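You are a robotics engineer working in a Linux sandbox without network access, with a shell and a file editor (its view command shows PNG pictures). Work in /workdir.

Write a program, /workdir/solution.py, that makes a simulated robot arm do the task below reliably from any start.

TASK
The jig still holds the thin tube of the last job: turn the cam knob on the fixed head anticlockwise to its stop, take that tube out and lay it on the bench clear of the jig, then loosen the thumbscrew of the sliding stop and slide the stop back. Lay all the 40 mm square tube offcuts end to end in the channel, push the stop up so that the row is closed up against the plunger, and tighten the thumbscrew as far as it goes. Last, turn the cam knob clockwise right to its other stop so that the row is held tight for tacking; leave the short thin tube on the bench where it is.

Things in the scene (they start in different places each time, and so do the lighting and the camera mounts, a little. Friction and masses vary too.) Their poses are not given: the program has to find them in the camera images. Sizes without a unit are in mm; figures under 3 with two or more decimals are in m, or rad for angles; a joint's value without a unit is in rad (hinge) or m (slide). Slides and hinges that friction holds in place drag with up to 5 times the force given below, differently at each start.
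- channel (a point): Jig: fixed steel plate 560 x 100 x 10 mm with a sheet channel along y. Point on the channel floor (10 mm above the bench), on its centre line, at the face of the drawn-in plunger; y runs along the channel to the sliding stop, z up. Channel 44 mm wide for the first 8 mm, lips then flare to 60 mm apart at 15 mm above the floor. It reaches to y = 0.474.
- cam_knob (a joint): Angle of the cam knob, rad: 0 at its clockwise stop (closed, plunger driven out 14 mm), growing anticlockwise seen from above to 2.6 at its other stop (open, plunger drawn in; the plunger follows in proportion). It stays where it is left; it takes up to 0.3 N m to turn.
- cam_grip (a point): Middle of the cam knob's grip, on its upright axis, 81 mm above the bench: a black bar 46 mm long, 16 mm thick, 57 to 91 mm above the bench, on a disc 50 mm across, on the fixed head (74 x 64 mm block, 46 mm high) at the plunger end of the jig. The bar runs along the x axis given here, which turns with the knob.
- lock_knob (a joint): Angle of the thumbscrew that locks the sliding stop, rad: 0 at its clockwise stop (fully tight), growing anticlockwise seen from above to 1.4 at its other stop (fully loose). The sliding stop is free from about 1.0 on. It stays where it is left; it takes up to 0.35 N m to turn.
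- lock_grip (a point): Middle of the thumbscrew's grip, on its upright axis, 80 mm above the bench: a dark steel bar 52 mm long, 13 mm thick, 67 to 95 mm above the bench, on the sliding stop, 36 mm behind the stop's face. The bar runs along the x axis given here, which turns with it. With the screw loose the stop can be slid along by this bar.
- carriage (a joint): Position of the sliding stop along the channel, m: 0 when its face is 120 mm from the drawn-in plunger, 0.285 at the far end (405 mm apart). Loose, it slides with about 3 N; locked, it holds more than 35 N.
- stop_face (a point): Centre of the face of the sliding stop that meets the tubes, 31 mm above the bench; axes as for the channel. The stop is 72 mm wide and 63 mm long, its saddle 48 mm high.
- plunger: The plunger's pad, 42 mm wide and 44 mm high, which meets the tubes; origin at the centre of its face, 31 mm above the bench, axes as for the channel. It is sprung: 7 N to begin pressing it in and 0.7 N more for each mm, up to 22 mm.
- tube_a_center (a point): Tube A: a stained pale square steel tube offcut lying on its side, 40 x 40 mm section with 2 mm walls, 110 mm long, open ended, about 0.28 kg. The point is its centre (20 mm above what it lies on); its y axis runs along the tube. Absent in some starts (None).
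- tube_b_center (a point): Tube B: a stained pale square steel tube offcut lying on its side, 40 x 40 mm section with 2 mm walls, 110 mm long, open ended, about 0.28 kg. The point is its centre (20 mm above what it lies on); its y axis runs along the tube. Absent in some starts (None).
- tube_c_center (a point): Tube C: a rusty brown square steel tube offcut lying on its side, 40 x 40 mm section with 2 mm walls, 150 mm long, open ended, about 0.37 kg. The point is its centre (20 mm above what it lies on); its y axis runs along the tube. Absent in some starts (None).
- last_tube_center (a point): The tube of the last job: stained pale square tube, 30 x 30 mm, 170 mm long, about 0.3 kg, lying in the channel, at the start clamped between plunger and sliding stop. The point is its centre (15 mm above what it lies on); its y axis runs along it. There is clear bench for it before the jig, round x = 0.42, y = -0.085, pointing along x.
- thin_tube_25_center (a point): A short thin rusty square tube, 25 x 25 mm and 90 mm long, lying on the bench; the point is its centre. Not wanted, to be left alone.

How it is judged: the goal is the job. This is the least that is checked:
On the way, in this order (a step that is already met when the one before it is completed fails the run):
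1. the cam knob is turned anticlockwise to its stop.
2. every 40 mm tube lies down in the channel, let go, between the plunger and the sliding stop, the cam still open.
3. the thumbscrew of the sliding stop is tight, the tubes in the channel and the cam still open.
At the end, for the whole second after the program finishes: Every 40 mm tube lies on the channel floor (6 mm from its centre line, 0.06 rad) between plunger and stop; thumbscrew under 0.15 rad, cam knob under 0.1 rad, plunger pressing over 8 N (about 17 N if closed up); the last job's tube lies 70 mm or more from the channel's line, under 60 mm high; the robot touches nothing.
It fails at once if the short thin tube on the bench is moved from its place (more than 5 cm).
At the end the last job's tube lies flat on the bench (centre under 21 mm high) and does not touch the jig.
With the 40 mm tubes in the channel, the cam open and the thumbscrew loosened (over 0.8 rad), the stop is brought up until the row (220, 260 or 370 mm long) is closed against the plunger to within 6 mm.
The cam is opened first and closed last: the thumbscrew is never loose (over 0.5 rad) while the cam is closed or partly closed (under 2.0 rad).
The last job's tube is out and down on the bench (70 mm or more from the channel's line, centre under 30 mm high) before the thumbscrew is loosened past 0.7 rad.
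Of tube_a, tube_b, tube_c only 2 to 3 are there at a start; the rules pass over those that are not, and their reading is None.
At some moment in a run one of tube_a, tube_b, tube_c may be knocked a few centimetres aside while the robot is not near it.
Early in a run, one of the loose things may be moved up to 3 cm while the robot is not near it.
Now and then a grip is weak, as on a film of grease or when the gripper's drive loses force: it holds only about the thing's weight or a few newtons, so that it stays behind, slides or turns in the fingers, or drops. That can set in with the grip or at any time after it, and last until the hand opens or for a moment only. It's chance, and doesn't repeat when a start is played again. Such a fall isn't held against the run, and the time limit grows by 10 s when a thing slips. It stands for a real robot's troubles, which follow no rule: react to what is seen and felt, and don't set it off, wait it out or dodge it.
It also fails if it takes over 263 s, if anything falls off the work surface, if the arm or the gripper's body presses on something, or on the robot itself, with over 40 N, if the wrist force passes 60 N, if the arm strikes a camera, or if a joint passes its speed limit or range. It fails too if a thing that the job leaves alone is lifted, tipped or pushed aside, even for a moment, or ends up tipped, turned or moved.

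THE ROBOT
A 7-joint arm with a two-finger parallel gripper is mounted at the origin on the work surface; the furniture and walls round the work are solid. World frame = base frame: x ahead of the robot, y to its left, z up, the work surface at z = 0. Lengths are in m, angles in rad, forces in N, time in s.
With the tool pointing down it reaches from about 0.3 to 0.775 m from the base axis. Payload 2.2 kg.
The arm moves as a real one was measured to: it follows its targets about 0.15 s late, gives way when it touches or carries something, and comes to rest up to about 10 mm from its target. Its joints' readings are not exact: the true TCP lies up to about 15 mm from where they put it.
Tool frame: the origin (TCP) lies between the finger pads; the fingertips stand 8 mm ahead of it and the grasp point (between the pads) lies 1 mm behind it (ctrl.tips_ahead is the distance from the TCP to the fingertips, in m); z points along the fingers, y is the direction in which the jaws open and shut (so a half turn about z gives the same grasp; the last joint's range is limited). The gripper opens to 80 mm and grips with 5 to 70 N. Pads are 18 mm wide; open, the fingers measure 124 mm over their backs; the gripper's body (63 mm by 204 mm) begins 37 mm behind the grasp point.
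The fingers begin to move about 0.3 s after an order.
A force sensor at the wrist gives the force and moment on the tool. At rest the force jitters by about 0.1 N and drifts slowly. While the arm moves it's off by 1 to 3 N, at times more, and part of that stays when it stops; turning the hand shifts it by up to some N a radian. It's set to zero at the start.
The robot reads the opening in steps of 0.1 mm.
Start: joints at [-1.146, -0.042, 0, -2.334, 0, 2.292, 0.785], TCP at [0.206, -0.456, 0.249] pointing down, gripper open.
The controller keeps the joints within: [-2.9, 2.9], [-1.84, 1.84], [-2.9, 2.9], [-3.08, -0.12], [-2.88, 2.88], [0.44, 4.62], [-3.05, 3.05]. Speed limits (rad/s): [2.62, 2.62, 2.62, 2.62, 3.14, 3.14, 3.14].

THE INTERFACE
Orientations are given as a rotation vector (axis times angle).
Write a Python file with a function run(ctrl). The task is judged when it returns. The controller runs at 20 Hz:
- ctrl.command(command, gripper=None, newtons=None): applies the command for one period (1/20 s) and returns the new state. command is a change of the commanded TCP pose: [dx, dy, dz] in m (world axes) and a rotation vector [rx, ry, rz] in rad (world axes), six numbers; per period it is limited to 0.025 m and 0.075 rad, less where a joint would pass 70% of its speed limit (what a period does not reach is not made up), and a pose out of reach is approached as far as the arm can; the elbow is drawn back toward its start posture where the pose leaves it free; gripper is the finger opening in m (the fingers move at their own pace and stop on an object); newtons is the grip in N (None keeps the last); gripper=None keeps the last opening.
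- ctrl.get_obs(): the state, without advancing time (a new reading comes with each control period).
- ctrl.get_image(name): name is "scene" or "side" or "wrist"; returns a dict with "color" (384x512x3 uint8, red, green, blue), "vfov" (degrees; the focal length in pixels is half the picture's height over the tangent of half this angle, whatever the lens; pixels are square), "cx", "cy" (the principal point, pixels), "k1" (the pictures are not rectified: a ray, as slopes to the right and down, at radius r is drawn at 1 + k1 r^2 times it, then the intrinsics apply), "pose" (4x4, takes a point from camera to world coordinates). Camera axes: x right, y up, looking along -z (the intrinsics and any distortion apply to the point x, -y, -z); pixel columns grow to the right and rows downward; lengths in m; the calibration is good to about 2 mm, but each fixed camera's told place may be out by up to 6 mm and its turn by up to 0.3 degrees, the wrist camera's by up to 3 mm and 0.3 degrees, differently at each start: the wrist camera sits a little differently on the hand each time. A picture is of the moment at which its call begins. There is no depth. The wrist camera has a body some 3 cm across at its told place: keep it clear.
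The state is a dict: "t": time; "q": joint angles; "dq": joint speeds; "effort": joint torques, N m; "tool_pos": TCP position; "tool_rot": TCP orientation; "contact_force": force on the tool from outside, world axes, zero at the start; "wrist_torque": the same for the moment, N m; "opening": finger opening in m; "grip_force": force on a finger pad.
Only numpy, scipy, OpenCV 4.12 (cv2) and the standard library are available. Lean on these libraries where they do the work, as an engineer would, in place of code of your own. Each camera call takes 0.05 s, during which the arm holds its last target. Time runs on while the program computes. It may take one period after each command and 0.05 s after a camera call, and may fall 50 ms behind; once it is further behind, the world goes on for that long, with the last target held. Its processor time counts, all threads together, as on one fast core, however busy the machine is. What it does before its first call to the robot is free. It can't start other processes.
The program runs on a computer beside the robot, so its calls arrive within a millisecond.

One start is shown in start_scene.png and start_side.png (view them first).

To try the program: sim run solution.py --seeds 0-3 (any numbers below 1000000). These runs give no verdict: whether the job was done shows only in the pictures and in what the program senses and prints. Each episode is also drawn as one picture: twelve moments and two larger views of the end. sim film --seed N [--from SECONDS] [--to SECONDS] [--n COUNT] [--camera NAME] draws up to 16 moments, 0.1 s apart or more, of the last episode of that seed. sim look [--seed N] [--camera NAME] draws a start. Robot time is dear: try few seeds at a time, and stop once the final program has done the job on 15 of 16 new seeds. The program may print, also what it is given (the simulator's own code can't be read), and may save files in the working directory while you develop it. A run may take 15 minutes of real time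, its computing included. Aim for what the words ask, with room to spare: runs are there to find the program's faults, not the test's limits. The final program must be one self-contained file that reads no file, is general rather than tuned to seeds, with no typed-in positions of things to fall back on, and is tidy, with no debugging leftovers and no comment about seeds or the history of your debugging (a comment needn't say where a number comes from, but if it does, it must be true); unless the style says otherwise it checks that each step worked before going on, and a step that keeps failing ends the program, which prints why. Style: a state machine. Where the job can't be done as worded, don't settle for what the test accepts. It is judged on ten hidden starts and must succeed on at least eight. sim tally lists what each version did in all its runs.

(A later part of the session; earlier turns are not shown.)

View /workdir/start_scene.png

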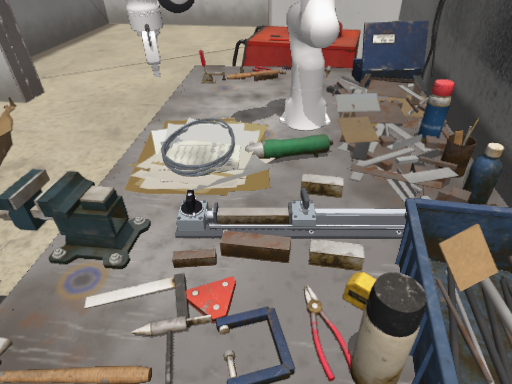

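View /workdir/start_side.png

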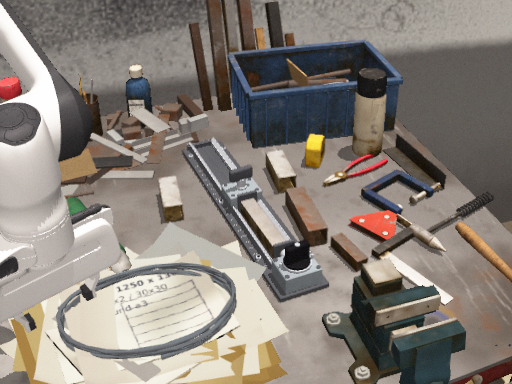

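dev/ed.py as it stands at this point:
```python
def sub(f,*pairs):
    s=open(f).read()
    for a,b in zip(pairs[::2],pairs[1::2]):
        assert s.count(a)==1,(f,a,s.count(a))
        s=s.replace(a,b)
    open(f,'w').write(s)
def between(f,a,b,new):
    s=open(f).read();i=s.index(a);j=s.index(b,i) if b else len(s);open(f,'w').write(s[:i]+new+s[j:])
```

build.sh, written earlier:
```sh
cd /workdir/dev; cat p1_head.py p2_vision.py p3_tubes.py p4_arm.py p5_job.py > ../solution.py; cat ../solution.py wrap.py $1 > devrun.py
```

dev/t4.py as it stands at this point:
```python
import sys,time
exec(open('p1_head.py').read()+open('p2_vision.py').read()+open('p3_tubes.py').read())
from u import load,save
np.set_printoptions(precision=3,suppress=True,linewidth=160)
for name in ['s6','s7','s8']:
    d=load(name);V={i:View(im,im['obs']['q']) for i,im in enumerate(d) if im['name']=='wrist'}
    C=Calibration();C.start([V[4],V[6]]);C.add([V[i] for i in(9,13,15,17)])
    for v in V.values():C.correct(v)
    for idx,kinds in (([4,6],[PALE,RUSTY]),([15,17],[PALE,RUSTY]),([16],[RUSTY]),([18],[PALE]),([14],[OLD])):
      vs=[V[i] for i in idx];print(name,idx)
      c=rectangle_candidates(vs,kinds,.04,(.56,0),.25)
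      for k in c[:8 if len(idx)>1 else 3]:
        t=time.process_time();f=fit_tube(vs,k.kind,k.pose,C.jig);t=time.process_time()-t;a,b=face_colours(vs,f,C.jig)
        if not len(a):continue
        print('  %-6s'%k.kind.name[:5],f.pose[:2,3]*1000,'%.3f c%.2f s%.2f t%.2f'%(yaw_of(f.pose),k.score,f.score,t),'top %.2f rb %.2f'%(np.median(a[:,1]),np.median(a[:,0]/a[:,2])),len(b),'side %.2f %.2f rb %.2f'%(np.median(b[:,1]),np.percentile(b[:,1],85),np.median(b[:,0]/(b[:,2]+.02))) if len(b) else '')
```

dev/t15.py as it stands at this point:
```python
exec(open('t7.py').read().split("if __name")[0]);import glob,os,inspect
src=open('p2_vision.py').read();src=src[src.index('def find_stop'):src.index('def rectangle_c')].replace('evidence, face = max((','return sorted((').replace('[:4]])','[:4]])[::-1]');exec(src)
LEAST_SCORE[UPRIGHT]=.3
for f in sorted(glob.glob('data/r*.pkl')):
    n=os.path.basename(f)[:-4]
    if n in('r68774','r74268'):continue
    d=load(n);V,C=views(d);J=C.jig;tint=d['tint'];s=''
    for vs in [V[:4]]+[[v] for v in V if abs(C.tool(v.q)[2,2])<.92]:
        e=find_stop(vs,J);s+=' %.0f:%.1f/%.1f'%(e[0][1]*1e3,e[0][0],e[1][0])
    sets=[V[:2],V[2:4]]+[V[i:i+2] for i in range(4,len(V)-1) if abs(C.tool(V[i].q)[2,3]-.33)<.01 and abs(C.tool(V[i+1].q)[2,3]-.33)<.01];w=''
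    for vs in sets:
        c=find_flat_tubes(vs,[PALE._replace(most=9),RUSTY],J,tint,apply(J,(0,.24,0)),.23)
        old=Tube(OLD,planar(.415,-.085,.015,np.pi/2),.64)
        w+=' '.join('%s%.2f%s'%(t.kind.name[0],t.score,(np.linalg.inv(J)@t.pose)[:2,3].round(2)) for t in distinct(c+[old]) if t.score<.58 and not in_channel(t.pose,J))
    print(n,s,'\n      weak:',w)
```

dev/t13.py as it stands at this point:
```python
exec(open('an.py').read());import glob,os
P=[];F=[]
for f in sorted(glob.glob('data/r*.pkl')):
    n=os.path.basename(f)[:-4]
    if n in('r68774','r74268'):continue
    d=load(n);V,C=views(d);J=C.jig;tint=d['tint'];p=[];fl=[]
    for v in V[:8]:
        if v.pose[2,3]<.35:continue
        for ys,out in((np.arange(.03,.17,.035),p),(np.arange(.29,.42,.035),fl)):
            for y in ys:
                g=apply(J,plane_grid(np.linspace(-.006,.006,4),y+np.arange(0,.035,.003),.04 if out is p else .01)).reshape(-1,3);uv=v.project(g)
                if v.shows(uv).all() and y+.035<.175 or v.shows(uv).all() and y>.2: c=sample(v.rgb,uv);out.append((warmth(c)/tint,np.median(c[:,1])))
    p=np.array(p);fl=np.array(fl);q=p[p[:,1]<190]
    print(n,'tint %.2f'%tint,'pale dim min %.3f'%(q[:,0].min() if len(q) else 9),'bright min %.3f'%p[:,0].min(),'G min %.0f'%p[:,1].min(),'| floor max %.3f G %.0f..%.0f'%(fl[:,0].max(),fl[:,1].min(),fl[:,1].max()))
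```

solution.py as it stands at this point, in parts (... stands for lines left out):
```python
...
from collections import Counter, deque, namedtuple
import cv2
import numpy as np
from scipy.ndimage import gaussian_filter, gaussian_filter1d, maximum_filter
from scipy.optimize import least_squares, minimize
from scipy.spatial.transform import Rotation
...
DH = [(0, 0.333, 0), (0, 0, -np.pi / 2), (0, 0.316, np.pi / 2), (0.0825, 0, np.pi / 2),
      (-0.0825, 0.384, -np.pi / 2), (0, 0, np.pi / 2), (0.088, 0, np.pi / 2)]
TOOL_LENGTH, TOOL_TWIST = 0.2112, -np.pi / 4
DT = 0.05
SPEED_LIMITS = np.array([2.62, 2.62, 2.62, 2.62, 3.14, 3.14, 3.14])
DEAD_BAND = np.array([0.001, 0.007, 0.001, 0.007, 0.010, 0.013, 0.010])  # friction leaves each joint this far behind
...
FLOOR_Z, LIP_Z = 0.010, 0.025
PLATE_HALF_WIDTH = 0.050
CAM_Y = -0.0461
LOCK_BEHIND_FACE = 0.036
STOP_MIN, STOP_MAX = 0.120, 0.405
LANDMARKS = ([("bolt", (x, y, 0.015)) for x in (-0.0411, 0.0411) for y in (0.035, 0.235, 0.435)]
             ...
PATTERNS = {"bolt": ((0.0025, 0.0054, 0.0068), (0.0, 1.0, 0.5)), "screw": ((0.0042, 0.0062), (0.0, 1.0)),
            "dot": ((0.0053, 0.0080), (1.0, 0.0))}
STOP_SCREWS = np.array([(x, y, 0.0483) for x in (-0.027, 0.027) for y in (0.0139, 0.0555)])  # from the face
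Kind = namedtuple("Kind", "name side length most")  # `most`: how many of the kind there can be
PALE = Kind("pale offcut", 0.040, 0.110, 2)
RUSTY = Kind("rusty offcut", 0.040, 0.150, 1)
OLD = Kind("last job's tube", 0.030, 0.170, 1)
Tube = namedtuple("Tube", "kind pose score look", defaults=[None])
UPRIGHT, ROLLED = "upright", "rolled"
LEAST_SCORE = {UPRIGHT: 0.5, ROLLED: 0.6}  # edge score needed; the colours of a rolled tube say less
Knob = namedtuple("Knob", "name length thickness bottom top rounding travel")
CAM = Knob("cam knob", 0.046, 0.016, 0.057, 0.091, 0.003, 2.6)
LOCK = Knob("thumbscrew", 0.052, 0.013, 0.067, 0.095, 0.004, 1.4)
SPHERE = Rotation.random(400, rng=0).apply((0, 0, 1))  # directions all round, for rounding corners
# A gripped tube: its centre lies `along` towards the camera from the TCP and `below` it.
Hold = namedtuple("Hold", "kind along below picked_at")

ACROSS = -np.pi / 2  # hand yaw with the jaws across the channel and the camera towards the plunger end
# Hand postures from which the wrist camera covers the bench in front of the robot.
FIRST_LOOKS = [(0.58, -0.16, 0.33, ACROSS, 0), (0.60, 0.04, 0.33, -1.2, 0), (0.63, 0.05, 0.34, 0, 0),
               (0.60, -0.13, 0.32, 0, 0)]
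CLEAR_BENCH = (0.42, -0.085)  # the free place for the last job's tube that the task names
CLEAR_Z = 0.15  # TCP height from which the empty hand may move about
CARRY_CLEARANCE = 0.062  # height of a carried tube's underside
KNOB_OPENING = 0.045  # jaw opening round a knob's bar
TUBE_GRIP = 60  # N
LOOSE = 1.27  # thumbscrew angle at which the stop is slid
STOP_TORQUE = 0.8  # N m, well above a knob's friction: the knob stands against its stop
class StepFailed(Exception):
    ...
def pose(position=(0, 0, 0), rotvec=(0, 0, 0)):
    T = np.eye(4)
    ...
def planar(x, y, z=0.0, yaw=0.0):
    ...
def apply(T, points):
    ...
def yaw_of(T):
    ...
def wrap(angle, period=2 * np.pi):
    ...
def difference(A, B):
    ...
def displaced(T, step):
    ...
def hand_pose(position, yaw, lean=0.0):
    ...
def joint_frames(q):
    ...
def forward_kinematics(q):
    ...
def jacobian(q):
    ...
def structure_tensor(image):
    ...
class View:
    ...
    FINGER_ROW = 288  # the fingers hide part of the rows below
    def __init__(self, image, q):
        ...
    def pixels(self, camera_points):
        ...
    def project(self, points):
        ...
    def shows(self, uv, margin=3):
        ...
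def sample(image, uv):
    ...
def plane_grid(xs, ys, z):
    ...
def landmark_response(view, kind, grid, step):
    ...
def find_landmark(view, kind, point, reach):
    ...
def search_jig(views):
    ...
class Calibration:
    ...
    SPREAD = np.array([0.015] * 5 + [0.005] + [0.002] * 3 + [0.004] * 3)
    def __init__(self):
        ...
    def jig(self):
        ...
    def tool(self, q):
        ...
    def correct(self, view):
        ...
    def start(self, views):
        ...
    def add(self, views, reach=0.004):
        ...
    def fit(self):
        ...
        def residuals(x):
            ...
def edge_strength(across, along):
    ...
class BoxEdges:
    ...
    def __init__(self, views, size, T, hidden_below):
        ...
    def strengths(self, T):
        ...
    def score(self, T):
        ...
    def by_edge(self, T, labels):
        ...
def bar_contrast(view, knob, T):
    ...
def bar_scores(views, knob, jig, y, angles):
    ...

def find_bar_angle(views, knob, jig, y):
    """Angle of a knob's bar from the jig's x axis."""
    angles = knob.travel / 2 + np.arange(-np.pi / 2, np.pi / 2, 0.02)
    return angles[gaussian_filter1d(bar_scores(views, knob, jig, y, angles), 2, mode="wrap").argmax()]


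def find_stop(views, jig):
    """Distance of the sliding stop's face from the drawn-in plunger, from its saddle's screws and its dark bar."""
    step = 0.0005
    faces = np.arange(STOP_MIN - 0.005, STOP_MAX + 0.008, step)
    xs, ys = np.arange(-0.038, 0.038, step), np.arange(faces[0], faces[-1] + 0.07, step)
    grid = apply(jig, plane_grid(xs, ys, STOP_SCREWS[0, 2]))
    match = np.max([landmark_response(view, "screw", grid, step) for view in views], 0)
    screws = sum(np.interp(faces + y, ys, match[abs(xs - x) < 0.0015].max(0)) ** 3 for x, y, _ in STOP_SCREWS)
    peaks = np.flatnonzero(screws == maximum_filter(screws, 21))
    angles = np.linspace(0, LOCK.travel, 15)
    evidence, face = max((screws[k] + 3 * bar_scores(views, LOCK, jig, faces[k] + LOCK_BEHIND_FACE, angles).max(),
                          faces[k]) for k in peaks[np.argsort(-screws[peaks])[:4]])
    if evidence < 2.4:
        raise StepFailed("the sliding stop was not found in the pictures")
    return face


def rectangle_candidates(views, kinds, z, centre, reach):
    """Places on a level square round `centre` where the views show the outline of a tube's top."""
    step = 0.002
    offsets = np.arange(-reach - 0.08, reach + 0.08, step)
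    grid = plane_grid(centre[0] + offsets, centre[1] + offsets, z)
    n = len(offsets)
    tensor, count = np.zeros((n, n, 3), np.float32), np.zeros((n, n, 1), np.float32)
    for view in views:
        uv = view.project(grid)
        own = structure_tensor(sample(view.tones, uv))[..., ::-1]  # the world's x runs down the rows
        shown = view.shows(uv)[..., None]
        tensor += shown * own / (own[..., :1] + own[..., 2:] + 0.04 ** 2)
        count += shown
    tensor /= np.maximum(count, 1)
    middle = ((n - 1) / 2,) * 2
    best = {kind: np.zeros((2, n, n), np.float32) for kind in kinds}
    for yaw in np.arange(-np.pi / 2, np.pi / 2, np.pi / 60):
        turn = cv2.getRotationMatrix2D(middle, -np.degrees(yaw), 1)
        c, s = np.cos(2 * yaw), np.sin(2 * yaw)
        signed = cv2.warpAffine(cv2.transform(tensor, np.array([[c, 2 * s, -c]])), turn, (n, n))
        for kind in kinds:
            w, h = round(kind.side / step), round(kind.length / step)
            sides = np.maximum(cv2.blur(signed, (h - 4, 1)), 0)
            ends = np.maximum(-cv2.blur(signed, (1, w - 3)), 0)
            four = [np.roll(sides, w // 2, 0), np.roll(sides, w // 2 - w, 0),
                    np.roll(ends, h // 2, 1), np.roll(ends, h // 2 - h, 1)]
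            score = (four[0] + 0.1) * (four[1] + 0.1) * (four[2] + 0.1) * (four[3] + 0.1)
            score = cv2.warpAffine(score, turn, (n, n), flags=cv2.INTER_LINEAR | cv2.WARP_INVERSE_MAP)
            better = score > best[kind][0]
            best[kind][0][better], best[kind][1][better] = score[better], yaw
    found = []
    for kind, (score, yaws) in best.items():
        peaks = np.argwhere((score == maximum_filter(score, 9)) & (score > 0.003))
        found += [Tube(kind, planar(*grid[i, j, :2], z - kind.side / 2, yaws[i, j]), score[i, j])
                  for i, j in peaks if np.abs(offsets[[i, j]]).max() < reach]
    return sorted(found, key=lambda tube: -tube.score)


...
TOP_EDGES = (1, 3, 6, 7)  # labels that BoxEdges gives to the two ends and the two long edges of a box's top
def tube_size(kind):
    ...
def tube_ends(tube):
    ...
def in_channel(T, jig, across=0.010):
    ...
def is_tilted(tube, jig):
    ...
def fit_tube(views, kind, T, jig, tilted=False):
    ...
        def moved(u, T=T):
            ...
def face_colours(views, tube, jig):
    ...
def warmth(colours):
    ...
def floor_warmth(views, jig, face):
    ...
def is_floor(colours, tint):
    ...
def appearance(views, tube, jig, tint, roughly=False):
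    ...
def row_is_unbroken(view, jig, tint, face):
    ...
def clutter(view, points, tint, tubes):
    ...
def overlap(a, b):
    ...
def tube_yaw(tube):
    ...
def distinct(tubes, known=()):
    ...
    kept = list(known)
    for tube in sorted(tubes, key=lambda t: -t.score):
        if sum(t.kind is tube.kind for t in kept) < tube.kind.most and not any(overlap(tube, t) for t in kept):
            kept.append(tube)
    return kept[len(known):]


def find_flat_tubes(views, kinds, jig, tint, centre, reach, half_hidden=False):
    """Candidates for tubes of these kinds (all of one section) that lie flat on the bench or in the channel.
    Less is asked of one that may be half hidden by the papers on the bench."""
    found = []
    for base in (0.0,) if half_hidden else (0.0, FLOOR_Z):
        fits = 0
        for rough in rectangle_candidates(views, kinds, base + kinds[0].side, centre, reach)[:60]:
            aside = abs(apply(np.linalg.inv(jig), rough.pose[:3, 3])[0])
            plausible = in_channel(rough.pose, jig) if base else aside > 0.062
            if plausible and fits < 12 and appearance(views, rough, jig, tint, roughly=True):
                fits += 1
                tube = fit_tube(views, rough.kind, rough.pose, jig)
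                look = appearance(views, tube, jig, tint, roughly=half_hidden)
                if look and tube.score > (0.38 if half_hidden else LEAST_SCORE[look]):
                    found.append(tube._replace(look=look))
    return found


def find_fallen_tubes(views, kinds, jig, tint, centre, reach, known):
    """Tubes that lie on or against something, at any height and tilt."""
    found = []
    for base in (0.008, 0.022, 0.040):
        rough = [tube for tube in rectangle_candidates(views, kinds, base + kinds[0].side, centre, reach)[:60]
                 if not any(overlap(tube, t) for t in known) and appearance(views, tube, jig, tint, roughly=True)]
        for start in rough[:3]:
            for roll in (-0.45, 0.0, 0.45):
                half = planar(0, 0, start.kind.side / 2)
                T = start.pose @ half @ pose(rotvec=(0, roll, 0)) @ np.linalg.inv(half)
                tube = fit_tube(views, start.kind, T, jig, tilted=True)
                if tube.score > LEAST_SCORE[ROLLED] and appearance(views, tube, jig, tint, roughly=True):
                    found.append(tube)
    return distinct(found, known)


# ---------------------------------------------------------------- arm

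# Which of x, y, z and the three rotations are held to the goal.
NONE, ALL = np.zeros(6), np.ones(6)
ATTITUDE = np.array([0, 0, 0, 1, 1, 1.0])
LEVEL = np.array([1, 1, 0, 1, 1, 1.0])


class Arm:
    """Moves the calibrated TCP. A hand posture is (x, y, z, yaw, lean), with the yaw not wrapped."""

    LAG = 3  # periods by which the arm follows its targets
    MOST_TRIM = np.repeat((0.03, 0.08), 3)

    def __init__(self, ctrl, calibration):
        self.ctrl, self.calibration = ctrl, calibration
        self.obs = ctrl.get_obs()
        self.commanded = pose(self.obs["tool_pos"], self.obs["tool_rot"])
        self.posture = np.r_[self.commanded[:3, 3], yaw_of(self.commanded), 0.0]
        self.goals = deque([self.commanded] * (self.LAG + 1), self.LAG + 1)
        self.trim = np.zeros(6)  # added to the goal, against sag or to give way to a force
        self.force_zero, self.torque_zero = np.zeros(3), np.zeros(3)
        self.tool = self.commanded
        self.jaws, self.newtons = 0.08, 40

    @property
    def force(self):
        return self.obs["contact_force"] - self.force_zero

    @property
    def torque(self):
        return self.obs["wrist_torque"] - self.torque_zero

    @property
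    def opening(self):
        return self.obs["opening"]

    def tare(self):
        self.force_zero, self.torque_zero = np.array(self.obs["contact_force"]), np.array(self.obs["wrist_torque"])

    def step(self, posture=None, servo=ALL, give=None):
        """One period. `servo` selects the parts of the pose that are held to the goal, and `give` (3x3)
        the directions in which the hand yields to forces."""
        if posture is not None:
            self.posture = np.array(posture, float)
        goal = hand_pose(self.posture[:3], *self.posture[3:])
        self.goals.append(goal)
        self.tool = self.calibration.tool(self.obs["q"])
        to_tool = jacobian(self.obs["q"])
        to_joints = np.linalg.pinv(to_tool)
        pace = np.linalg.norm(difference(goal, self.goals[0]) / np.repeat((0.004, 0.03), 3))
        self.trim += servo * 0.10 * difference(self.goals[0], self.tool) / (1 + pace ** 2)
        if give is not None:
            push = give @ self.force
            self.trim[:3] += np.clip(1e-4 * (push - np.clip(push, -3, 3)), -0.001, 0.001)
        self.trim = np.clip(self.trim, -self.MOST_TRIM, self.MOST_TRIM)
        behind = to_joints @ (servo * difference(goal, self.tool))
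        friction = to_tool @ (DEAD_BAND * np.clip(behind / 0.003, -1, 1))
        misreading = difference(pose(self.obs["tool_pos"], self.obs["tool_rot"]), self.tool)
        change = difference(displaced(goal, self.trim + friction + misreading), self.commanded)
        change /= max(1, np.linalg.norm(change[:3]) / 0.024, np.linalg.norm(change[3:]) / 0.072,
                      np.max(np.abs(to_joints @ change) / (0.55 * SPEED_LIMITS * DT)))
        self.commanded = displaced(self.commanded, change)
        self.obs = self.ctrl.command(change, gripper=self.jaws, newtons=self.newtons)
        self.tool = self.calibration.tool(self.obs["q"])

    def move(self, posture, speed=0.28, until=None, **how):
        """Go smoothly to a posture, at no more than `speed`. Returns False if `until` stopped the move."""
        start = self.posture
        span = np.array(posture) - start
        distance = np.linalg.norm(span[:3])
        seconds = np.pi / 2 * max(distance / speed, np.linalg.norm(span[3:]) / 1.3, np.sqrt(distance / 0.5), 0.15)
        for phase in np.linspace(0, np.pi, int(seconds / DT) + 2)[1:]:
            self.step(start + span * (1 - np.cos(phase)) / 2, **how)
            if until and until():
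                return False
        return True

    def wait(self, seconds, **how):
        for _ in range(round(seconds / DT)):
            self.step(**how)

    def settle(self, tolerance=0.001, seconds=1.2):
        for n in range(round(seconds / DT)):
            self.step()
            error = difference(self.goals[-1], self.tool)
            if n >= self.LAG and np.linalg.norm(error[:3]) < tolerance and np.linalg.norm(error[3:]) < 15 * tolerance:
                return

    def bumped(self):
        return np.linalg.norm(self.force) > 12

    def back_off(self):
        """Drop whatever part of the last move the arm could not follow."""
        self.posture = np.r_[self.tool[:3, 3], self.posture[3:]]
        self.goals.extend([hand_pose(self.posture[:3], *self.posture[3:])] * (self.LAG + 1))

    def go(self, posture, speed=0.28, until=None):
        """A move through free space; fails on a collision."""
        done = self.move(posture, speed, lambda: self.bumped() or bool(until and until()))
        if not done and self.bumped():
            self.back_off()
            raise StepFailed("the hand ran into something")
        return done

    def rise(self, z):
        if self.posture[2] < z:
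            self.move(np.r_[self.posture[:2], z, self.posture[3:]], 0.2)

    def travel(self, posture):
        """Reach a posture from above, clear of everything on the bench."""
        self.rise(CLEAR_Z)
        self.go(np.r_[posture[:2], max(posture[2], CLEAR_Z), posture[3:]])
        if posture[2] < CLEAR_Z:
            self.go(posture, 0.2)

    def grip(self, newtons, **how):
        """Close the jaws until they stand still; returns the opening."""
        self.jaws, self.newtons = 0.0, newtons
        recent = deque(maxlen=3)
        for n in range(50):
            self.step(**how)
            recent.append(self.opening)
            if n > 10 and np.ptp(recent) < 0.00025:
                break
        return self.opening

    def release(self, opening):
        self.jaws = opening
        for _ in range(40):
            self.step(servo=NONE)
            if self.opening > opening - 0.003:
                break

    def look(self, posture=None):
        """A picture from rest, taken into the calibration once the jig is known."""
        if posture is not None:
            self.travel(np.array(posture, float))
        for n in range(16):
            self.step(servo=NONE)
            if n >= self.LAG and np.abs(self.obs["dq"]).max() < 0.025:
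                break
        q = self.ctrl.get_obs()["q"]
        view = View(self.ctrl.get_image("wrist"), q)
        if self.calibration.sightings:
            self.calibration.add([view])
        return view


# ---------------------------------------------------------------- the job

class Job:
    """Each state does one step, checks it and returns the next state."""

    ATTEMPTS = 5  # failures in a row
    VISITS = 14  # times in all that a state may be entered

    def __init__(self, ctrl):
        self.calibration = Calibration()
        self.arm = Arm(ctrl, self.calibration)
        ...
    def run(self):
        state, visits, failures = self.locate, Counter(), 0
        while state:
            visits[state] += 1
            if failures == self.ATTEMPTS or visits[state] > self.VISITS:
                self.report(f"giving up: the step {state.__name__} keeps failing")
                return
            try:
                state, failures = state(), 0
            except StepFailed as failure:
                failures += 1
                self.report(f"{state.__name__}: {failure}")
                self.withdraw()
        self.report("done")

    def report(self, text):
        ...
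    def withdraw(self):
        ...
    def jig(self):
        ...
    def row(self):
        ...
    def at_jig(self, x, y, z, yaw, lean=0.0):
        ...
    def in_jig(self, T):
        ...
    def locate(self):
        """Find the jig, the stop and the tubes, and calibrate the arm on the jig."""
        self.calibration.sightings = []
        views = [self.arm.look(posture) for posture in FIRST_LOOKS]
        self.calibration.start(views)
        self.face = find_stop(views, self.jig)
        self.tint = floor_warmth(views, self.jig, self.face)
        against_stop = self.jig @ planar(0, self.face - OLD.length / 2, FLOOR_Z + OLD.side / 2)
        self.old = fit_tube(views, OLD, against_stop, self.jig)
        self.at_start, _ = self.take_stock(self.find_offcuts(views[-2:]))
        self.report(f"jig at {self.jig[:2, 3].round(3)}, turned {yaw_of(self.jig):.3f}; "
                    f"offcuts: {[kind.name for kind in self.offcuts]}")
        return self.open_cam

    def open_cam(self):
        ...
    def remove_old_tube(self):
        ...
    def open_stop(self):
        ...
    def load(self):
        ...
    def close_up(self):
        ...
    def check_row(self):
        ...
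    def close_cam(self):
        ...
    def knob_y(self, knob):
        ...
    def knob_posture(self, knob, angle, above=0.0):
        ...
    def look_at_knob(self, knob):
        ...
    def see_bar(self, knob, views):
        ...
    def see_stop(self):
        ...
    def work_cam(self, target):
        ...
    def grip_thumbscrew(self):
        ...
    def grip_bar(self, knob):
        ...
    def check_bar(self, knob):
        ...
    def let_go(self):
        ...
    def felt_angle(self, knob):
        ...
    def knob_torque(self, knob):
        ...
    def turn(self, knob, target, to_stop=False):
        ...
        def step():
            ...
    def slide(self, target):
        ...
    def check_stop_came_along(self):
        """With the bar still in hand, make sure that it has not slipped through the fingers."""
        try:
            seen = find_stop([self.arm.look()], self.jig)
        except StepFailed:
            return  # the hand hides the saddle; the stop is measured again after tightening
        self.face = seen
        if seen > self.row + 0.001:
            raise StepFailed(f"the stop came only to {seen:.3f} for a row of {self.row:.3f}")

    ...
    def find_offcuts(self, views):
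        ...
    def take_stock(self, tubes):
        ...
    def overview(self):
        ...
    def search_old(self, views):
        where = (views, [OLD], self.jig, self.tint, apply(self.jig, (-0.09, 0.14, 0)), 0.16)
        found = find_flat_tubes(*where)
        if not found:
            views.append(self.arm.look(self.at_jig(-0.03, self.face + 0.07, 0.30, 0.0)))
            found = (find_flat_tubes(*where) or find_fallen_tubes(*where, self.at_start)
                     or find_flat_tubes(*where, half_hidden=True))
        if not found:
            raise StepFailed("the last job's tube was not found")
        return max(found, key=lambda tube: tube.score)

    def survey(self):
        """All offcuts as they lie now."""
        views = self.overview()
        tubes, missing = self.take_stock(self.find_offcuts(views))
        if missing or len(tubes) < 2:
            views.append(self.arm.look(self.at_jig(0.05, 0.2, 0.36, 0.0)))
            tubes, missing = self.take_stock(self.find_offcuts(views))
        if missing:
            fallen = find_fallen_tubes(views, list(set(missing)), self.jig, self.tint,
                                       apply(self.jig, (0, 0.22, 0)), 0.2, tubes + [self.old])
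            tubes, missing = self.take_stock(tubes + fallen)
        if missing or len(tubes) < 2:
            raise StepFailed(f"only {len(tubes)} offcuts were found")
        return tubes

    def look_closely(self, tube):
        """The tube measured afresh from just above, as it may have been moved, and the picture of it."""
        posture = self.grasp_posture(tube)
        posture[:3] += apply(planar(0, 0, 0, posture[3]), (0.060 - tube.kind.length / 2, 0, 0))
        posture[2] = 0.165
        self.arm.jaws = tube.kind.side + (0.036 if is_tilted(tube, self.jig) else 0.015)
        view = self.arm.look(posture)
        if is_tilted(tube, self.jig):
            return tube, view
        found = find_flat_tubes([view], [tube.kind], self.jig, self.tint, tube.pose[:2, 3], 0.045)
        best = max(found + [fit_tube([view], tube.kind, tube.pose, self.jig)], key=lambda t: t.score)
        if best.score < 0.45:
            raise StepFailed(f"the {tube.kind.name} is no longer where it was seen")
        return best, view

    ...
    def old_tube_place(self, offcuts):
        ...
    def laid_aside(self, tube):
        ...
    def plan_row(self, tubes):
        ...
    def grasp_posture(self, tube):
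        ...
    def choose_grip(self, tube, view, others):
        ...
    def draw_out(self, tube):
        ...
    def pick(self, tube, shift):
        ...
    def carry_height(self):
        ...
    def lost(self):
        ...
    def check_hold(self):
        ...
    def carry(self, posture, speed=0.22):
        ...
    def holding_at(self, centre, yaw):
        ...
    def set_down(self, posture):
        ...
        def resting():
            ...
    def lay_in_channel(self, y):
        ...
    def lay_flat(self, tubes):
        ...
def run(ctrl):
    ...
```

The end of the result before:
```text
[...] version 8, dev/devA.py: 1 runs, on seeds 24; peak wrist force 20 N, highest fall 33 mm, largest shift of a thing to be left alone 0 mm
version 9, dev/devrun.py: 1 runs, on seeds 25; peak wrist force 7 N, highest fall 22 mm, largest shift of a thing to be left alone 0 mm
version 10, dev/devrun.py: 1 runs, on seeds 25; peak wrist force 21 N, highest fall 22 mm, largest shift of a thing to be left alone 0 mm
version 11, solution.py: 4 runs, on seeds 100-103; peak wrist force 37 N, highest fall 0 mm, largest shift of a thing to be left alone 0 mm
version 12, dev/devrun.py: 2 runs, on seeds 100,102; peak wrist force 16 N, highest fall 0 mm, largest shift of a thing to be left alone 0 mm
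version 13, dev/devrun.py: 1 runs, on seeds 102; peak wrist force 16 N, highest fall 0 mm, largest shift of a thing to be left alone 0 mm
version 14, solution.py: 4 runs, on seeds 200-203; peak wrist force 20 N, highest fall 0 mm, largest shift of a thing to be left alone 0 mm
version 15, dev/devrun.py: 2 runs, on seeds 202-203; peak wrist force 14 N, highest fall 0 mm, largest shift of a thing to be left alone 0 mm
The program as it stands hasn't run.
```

```bash
cd /workdir/dev && cat > e1.py <<'EOF'
from ed import *
sub('p2_vision.py',
'''def find_stop(views, jig):
    """Distance of the sliding stop's face from the drawn-in plunger, from its saddle's screws and its dark bar."""
    step = 0.0005
    faces = np.arange(STOP_MIN - 0.005, STOP_MAX + 0.008, step)
''','''def find_stop(views, jig, low=STOP_MIN - 0.005, high=STOP_MAX + 0.008, least=2.4):
    """Distance of the sliding stop's face from the drawn-in plunger, from its saddle's screws and its dark bar."""
    step = 0.0005
    faces = np.arange(low, high, step)
''','if evidence < 2.4:','if evidence < least:')
sub('p3_tubes.py',
'''tube.score > (0.38 if half_hidden else LEAST_SCORE[look]):''','''tube.score > (half_hidden or LEAST_SCORE[look]):''',
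'''centre, reach, half_hidden=False):''','''centre, reach, half_hidden=None):''',
'''    Less is asked of one that may be half hidden by the papers on the bench."""''',
'''    `half_hidden` is the lower edge score to ask of one that may lie partly under the litter on the bench."""''',
'roughly=half_hidden)','roughly=bool(half_hidden))')
sub('p5_job.py',
'half_hidden=True','half_hidden=0.38',
'find_stop([self.arm.look()], self.jig)','find_stop([self.arm.look()], self.jig, self.row - 0.008, self.row + 0.032, least=1.3)',
'''        self.at_start, _ = self.take_stock(self.find_offcuts(views[-2:]))
''','''        self.take_stock(self.find_offcuts(views[:2]))
        self.at_start, _ = self.take_stock(self.find_offcuts(views[2:]))
''',
'''            tubes, missing = self.take_stock(tubes + fallen)
        if missing or len(tubes) < 2:
''','''            tubes, missing = self.take_stock(tubes + fallen)
        if missing or len(tubes) < 2:
            faint = find_flat_tubes(views, [PALE, RUSTY], self.jig, self.tint, apply(self.jig, (0, 0.24, 0)), 0.23,
                                    half_hidden=0.44)
            faint = distinct([tube for tube in faint if tube.look == UPRIGHT], tubes + [self.old])
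            tubes, missing = self.take_stock(tubes + faint)
        if missing or len(tubes) < 2:
''',
'if best.score < 0.45:','if best.score < min(0.45, 0.75 * tube.score):',
'''            try:
                state, failures = state(), 0
''','''            self.arm.peek = RETRY_PEEKS[failures]
            try:
                state, failures = state(), 0
''')
sub('p4_arm.py',
'''        self.jaws, self.newtons = 0.08, 40
''','''        self.jaws, self.newtons = 0.08, 40
        self.peek = np.zeros(3)  # shift of every viewpoint
''','self.travel(np.array(posture, float))','self.travel(posture + np.r_[self.peek, 0, 0])')
sub('p1_head.py','''CLEAR_BENCH =''','''# Each new attempt at a step looks from a slightly different place.
RETRY_PEEKS = [(0, 0, 0), (0.015, 0.01, 0.02), (-0.015, -0.01, 0.03), (0.01, -0.015, 0.04), (-0.01, 0.015, 0.01)]
CLEAR_BENCH =''')
sub('p5_job.py','''    ATTEMPTS = 5  # failures in a row''','''    ATTEMPTS = len(RETRY_PEEKS)  # failures in a row''')
EOF
python3 e1.py && sh build.sh && awk 'length>120' ../solution.py
cat > t16.py <<'EOF'
exec(open('t7.py').read().split("if __name")[0]);import glob,os,inspect
src=open('p2_vision.py').read();src=src[src.index('def find_stop'):src.index('def rectangle_c')].replace('evidence, face = max((','return sorted((').replace('[:4]])','[:4]])[::-1]').replace('def find_stop','def fs');exec(src)
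for f in sorted(glob.glob('data/r*.pkl')):
    n=os.path.basename(f)[:-4]
    if n in('r68774','r74268'):continue
    d=load(n);V,C=views(d);J=C.jig;tint=d['tint'];s=''
    face=find_stop(V[:4],J);old=fit_tube(V[:4],OLD,J@planar(0,face-.085,.025),J)
    for vs in (V[:2],V[2:4]):
        c=find_flat_tubes(vs,[PALE,RUSTY],J,tint,apply(J,(0,.24,0)),.23);rv=old._replace(score=max(old.score,.64))
        s+=' | '+' '.join('%s%s%.2f%s'%(t.kind.name[0],t.look[0],t.score,(np.linalg.inv(J)@t.pose)[:2,3].round(2)) for t in distinct(c+[rv]) if t is not rv)
    for v in V:
        T=C.tool(v.q)
        if abs(T[2,2])<.92 and T[2,3]<.11:
            f=apply(np.linalg.inv(J),T[:3,3])[1]-.036;row=min((.22,.26,.37),key=lambda r:abs(r-f))
            s+='\n    inhand row %.3f '%row+' '.join('%.1f:%.1f'%(b*1e3,a) for a,b in fs([v],J,row-.008,row+.032))
    print(n,s)
EOF
python3 t16.py
```

```text
r32700  | ru0.78[-0.13  0.31] pu0.70[0.11 0.15] pu0.68[0.13 0.32] | ru0.77[-0.13  0.31] pu0.68[0.11 0.15] pu0.68[0.14 0.32]
r38053  | pu0.76[0.09 0.16] pu0.73[0.11 0.34] ru0.72[-0.14  0.32] | ru0.74[-0.14  0.32] pu0.71[0.11 0.34] pu0.68[0.09 0.16]
r40584  | ru0.77[0.11 0.1 ] pu0.67[0.12 0.26] | ru0.72[0.11 0.1 ] pu0.69[0.12 0.27]
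    inhand row 0.260 257.0:1.4 266.0:0.5 292.0:0.5 276.5:0.4
r48079  | pu0.74[-0.15  0.28] ru0.73[0.1  0.32] | ru0.72[0.13 0.33] pu0.72[-0.15  0.28]
    inhand row 0.260 258.5:2.0 266.5:0.5 292.0:0.3 276.5:0.3
r53325  | ru0.80[-0.12  0.29] pu0.75[0.11 0.16] pu0.69[0.12 0.31] | ru0.77[-0.12  0.29] pu0.76[0.11 0.16] pu0.75[0.12 0.31]
r54990  | ru0.77[0.13 0.32] pu0.74[0.11 0.17] | ru0.77[0.13 0.32] pu0.73[0.1  0.18]
r55317  | pu0.78[-0.12  0.31] ru0.77[0.1  0.15] pu0.68[0.13 0.33] | pu0.80[-0.12  0.31] ru0.72[0.11 0.15] pu0.72[0.13 0.33]
r55754  | ru0.76[-0.15  0.29] pu0.69[0.09 0.14] pu0.65[0.1  0.33] | ru0.76[-0.15  0.29] pu0.71[0.1  0.33] pu0.60[0.09 0.16]
    inhand row 0.370 367.0:2.1 377.0:0.3 398.0:0.2 386.0:0.2
r55889  | pu0.79[0.12 0.3 ] ru0.77[0.1  0.13] | ru0.80[0.1  0.13] pu0.74[0.1  0.29]
r60803  | pu0.80[-0.14  0.32] pu0.79[0.13 0.35] | pu0.81[-0.14  0.32] pu0.79[0.12 0.38]
    inhand row 0.220 218.0:2.2 227.0:0.7 237.5:0.4 252.0:0.3
    inhand row 0.220 217.5:2.2 227.0:0.5 236.5:0.4 252.0:0.3
r62866  | ru0.76[0.12 0.29] pu0.73[0.1  0.11] | ru0.78[0.12 0.29] pu0.70[0.1  0.11]
r68821  | pu0.77[-0.12  0.28] ru0.77[0.12 0.13] pu0.70[0.13 0.31] | pu0.76[-0.12  0.28] pu0.74[0.13 0.31] ru0.73[0.12 0.14]
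    inhand row 0.370 367.5:2.4 377.0:0.3 385.5:0.2 402.0:0.1
r69769  | pu0.70[0.11 0.13] pu0.70[0.14 0.33] | pu0.71[0.14 0.33] pu0.63[0.11 0.13]
r73055  | pu0.76[-0.13  0.31] pu0.75[0.13 0.32] ru0.57[0.12 0.15] | pu0.78[-0.13  0.31] ru0.74[0.1  0.17] pu0.71[0.13 0.32]
r73627  | pu0.76[-0.12  0.31] pu0.73[0.13 0.32] | pu0.76[-0.12  0.32] pu0.76[0.13 0.32]
r74221  | ru0.76[0.13 0.31] pu0.74[0.1  0.14] pu0.72[-0.14  0.32] | ru0.79[0.13 0.3 ] pu0.75[-0.14  0.32] pu0.68[0.1  0.14]
r74809  | ru0.77[0.13 0.3 ] pu0.77[-0.12  0.31] pu0.71[0.11 0.14] | pu0.77[-0.12  0.32] ru0.75[0.13 0.3 ] pu0.71[0.11 0.14]
    inhand row 0.370 367.0:2.0 396.5:0.7 385.5:0.3
r82071  | ru0.74[-0.15  0.32] pu0.73[0.11 0.16] pu0.70[0.12 0.34] | ru0.73[-0.15  0.32] pu0.73[0.12 0.14] pu0.68[0.12 0.34]
r82645  | pu0.80[-0.14  0.27] ru0.77[0.09 0.13] pu0.63[0.1  0.29] | pu0.76[-0.14  0.27] pu0.75[0.1  0.29] ru0.74[0.1  0.13]
    inhand row 0.370 368.0:1.8 397.5:0.5 386.0:0.3
r84856  | ru0.79[0.09 0.09] pu0.74[-0.13  0.28] pu0.72[0.13 0.26] | ru0.79[0.1  0.09] pu0.73[-0.13  0.28] pu0.71[0.13 0.26]
r90513  | ru0.78[0.1  0.15] pu0.75[-0.14  0.29] | pu0.78[-0.14  0.29] ru0.74[0.1  0.15]
```

```bash
cd /workdir && sim run dev/devrun.py --seeds 202-203
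```

```text
seed 202: ran (144.74 s, 5.04 s of it while the program computed)
  peaks (forces smoothed over 0.04 s; joint_speed as a share of its limit): {'wrist_N': 19.43, 'joint_speed': 0.6}
  printed:
       9.2 s  jig at [ 0.608 -0.219], turned 0.142; offcuts: ['rusty offcut', 'pale offcut', 'pale offcut']
      20.0 s  cam knob turned to 2.651 rad
      22.5 s  cam knob seen at 2.61 rad
      40.9 s  last job's tube set down, touching -0.7 mm from the expected height
      43.8 s  the last job's tube is on the bench
      51.2 s  thumbscrew turned to 1.234 rad
      54.7 s  stop slid to 0.4005 with 9 N
      57.6 s  the stop is back at 0.401
      73.7 s  pale offcut set down, touching -0.2 mm from the expected height
      89.2 s  rusty offcut set down, touching -0.3 mm from the expected height
     105.6 s  pale offcut set down, touching +0.3 mm from the expected height
     109.9 s  all offcuts lie in the channel
     120.3 s  stop slid to 0.3685 with 18 N
     123.8 s  thumbscrew turned to -0.019 rad
     126.7 s  stop locked at 0.3675 for a row of 0.370; thumbscrew seen at -0.01 rad
     140.4 s  cam knob turned to -0.018 rad
     143.3 s  cam knob seen at 0.05 rad
     143.3 s  done
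    saved r74221
seed 203: ran (142.2 s, 5.1 s of it while the program computed)
  peaks (forces smoothed over 0.04 s; joint_speed as a share of its limit): {'wrist_N': 21.43, 'joint_speed': 0.61}
  printed:
       9.2 s  jig at [ 0.608 -0.222], turned 0.073; offcuts: ['pale offcut', 'pale offcut', 'rusty offcut']
      19.3 s  cam knob turned to 2.630 rad
      21.9 s  cam knob seen at 2.61 rad
      40.2 s  last job's tube set down, touching -0.6 mm from the expected height
      43.1 s  the last job's tube is on the bench
      50.6 s  thumbscrew turned to 1.238 rad
      54.1 s  stop slid to 0.4006 with 11 N
      57.0 s  the stop is back at 0.402
      72.7 s  pale offcut set down, touching -0.2 mm from the expected height
      88.9 s  rusty offcut set down, touching +0.5 mm from the expected height
     103.7 s  pale offcut set down, touching -0.5 mm from the expected height
     108.0 s  all offcuts lie in the channel
     118.5 s  stop slid to 0.3685 with 21 N
     122.0 s  thumbscrew turned to -0.023 rad
     124.8 s  stop locked at 0.3675 for a row of 0.370; thumbscrew seen at -0.01 rad
     137.9 s  cam knob turned to -0.016 rad
     140.7 s  cam knob seen at 0.01 rad
     140.7 s  done
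    saved r38053
seed 202 drawn, picture: /workdir/pics/film_41_202.png
seed 203 drawn, picture: /workdir/pics/film_41_203.png
2 run
```

View /workdir/pics/film_41_202.png

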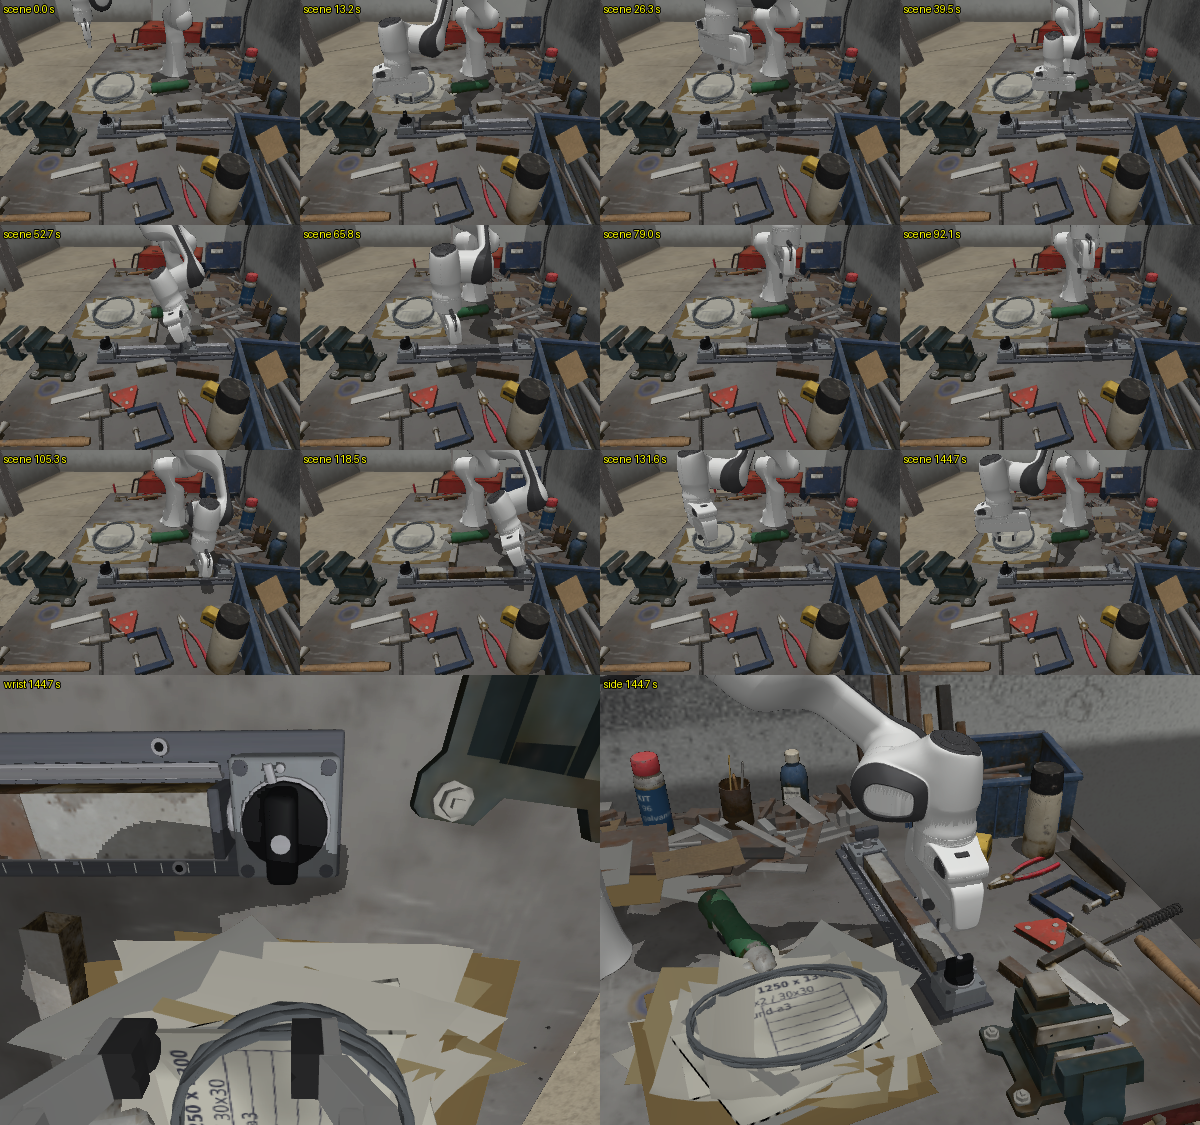

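```bash
cd /workdir && sim run solution.py --seeds 102 && sim run solution.py --seeds 300-303
```

```text
seed 102: ran (167.57 s, 6.07 s of it while the program computed)
  peaks (forces smoothed over 0.04 s; joint_speed as a share of its limit): {'wrist_N': 15.69, 'joint_speed': 0.62}
  printed:
       9.2 s  jig at [ 0.591 -0.208], turned 0.083; offcuts: ['rusty offcut', 'pale offcut', 'pale offcut']
      20.3 s  cam knob turned to 2.613 rad
      23.1 s  cam knob seen at 2.61 rad
      41.6 s  last job's tube set down, touching -0.6 mm from the expected height
      44.5 s  the last job's tube is on the bench
      51.7 s  thumbscrew turned to 1.236 rad
      55.1 s  stop slid to 0.4006 with 5 N
      58.0 s  the stop is back at 0.403
      74.0 s  rusty offcut set down, touching -0.3 mm from the expected height
      85.3 s  load: the pale offcut slipped out of the fingers
     102.3 s  pale offcut set down, touching +0.3 mm from the expected height
     116.3 s  drew the pale offcut out to make room for the fingers
     121.7 s  taking the pale offcut +12 mm off centre
     129.6 s  pale offcut set down, touching +10.7 mm from the expected height
     133.8 s  all offcuts lie in the channel
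     144.0 s  stop slid to 0.3684 with 14 N
     147.5 s  thumbscrew turned to -0.023 rad
     150.3 s  stop locked at 0.3680 for a row of 0.370; thumbscrew seen at 0.01 rad
     163.4 s  cam knob turned to -0.023 rad
     166.2 s  cam knob seen at 0.01 rad
     166.2 s  done
seed 102 drawn, picture: /workdir/pics/film_42_102.png
1 run
seed 300: ran (128.18 s, 4.63 s of it while the program computed)
  peaks (forces smoothed over 0.04 s; joint_speed as a share of its limit): {'wrist_N': 18.9, 'joint_speed': 0.63}
  printed:
       9.2 s  jig at [ 0.604 -0.213], turned 0.069; offcuts: ['rusty offcut', 'pale offcut']
      19.3 s  cam knob turned to 2.628 rad
      21.9 s  cam knob seen at 2.61 rad
      40.4 s  last job's tube set down, touching -0.7 mm from the expected height
      43.4 s  the last job's tube is on the bench
      50.6 s  thumbscrew turned to 1.232 rad
      53.1 s  stop slid to 0.3098 with 8 N
      56.0 s  the stop is back at 0.311
      74.8 s  pale offcut set down, touching +0.4 mm from the expected height
      90.1 s  rusty offcut set down, touching -0.7 mm from the expected height
      94.3 s  all offcuts lie in the channel
     104.9 s  stop slid to 0.2583 with 17 N
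     108.3 s  thumbscrew turned to -0.021 rad
     111.2 s  stop locked at 0.2570 for a row of 0.260; thumbscrew seen at 0.01 rad
     124.0 s  cam knob turned to -0.014 rad
     126.8 s  cam knob seen at 0.01 rad
     126.8 s  done
seed 301: ran (144.96 s, 5.06 s of it while the program computed)
  peaks (forces smoothed over 0.04 s; joint_speed as a share of its limit): {'wrist_N': 22.38, 'joint_speed': 0.64}
  printed:
       9.2 s  jig at [ 0.618 -0.23 ], turned 0.186; offcuts: ['pale offcut', 'rusty offcut', 'pale offcut']
      19.3 s  cam knob turned to 2.623 rad
      21.9 s  cam knob seen at 2.61 rad
      40.3 s  last job's tube set down, touching -0.6 mm from the expected height
      43.1 s  the last job's tube is on the bench
      50.7 s  thumbscrew turned to 1.238 rad
      54.3 s  stop slid to 0.4005 with 11 N
      57.2 s  the stop is back at 0.402
      74.4 s  pale offcut set down, touching -0.1 mm from the expected height
      81.2 s  taking the rusty offcut +12 mm off centre
      91.3 s  rusty offcut set down, touching +12.4 mm from the expected height
     106.4 s  pale offcut set down, touching +11.0 mm from the expected height
     110.7 s  all offcuts lie in the channel
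     121.0 s  stop slid to 0.3685 with 20 N
     124.5 s  thumbscrew turned to -0.018 rad
     127.4 s  stop locked at 0.3685 for a row of 0.370; thumbscrew seen at 0.01 rad
     141.1 s  cam knob turned to -0.020 rad
     143.6 s  cam knob seen at -0.01 rad
     143.6 s  done
seed 302: ran (148.92 s, 5.38 s of it while the program computed)
  peaks (forces smoothed over 0.04 s; joint_speed as a share of its limit): {'wrist_N': 16.08, 'joint_speed': 0.64}
  printed:
       9.2 s  jig at [ 0.599 -0.205], turned 0.045; offcuts: ['pale offcut', 'pale offcut']
      19.2 s  cam knob turned to 2.616 rad
      22.0 s  cam knob seen at 2.61 rad
      40.4 s  last job's tube set down, touching -0.8 mm from the expected height
      43.4 s  the last job's tube is on the bench
      50.8 s  thumbscrew turned to 1.232 rad
      52.9 s  stop slid to 0.2697 with 6 N
      55.8 s  the stop is back at 0.271
      71.5 s  pale offcut set down, touching +2.5 mm from the expected height
      82.3 s  load: the pale offcut slipped out of the fingers
      97.5 s  drew the pale offcut out to make room for the fingers
     111.0 s  pale offcut set down, touching -0.5 mm from the expected height
     115.3 s  all offcuts lie in the channel
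     125.8 s  stop slid to 0.2183 with 15 N
     129.3 s  thumbscrew turned to -0.022 rad
     132.1 s  stop locked at 0.2175 for a row of 0.220; thumbscrew seen at 0.01 rad
     144.7 s  cam knob turned to -0.014 rad
     147.6 s  cam knob seen at -0.01 rad
     147.6 s  done
seed 303: ran (138.31 s, 5.16 s of it while the program computed)
  peaks (forces smoothed over 0.04 s; joint_speed as a share of its limit): {'wrist_N': 19.21, 'joint_speed': 0.63}
  printed:
       9.2 s  jig at [ 0.591 -0.221], turned 0.075; offcuts: ['pale offcut', 'pale offcut']
      19.8 s  cam knob turned to 2.621 rad
      22.6 s  cam knob seen at 2.59 rad
      36.2 s  remove_old_tube: the last job's tube slipped out of the fingers
      52.7 s  last job's tube set down, touching -0.5 mm from the expected height
      55.8 s  the last job's tube is on the bench
      63.2 s  thumbscrew turned to 1.238 rad
      65.3 s  stop slid to 0.2697 with 10 N
      68.2 s  the stop is back at 0.271
      84.3 s  pale offcut set down, touching -0.3 mm from the expected height
     100.3 s  pale offcut set down, touching +0.4 mm from the expected height
     104.6 s  all offcuts lie in the channel
     115.2 s  stop slid to 0.2181 with 19 N
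     118.7 s  thumbscrew turned to -0.026 rad
     121.6 s  stop locked at 0.2180 for a row of 0.220; thumbscrew seen at 0.01 rad
     134.1 s  cam knob turned to -0.021 rad
     137.0 s  cam knob seen at 0.01 rad
     137.0 s  done
seed 300 drawn, picture: /workdir/pics/film_46_300.png
seed 301 drawn, picture: /workdir/pics/film_46_301.png
seed 302 drawn, picture: /workdir/pics/film_46_302.png
seed 303 drawn, picture: /workdir/pics/film_46_303.png
4 run
```

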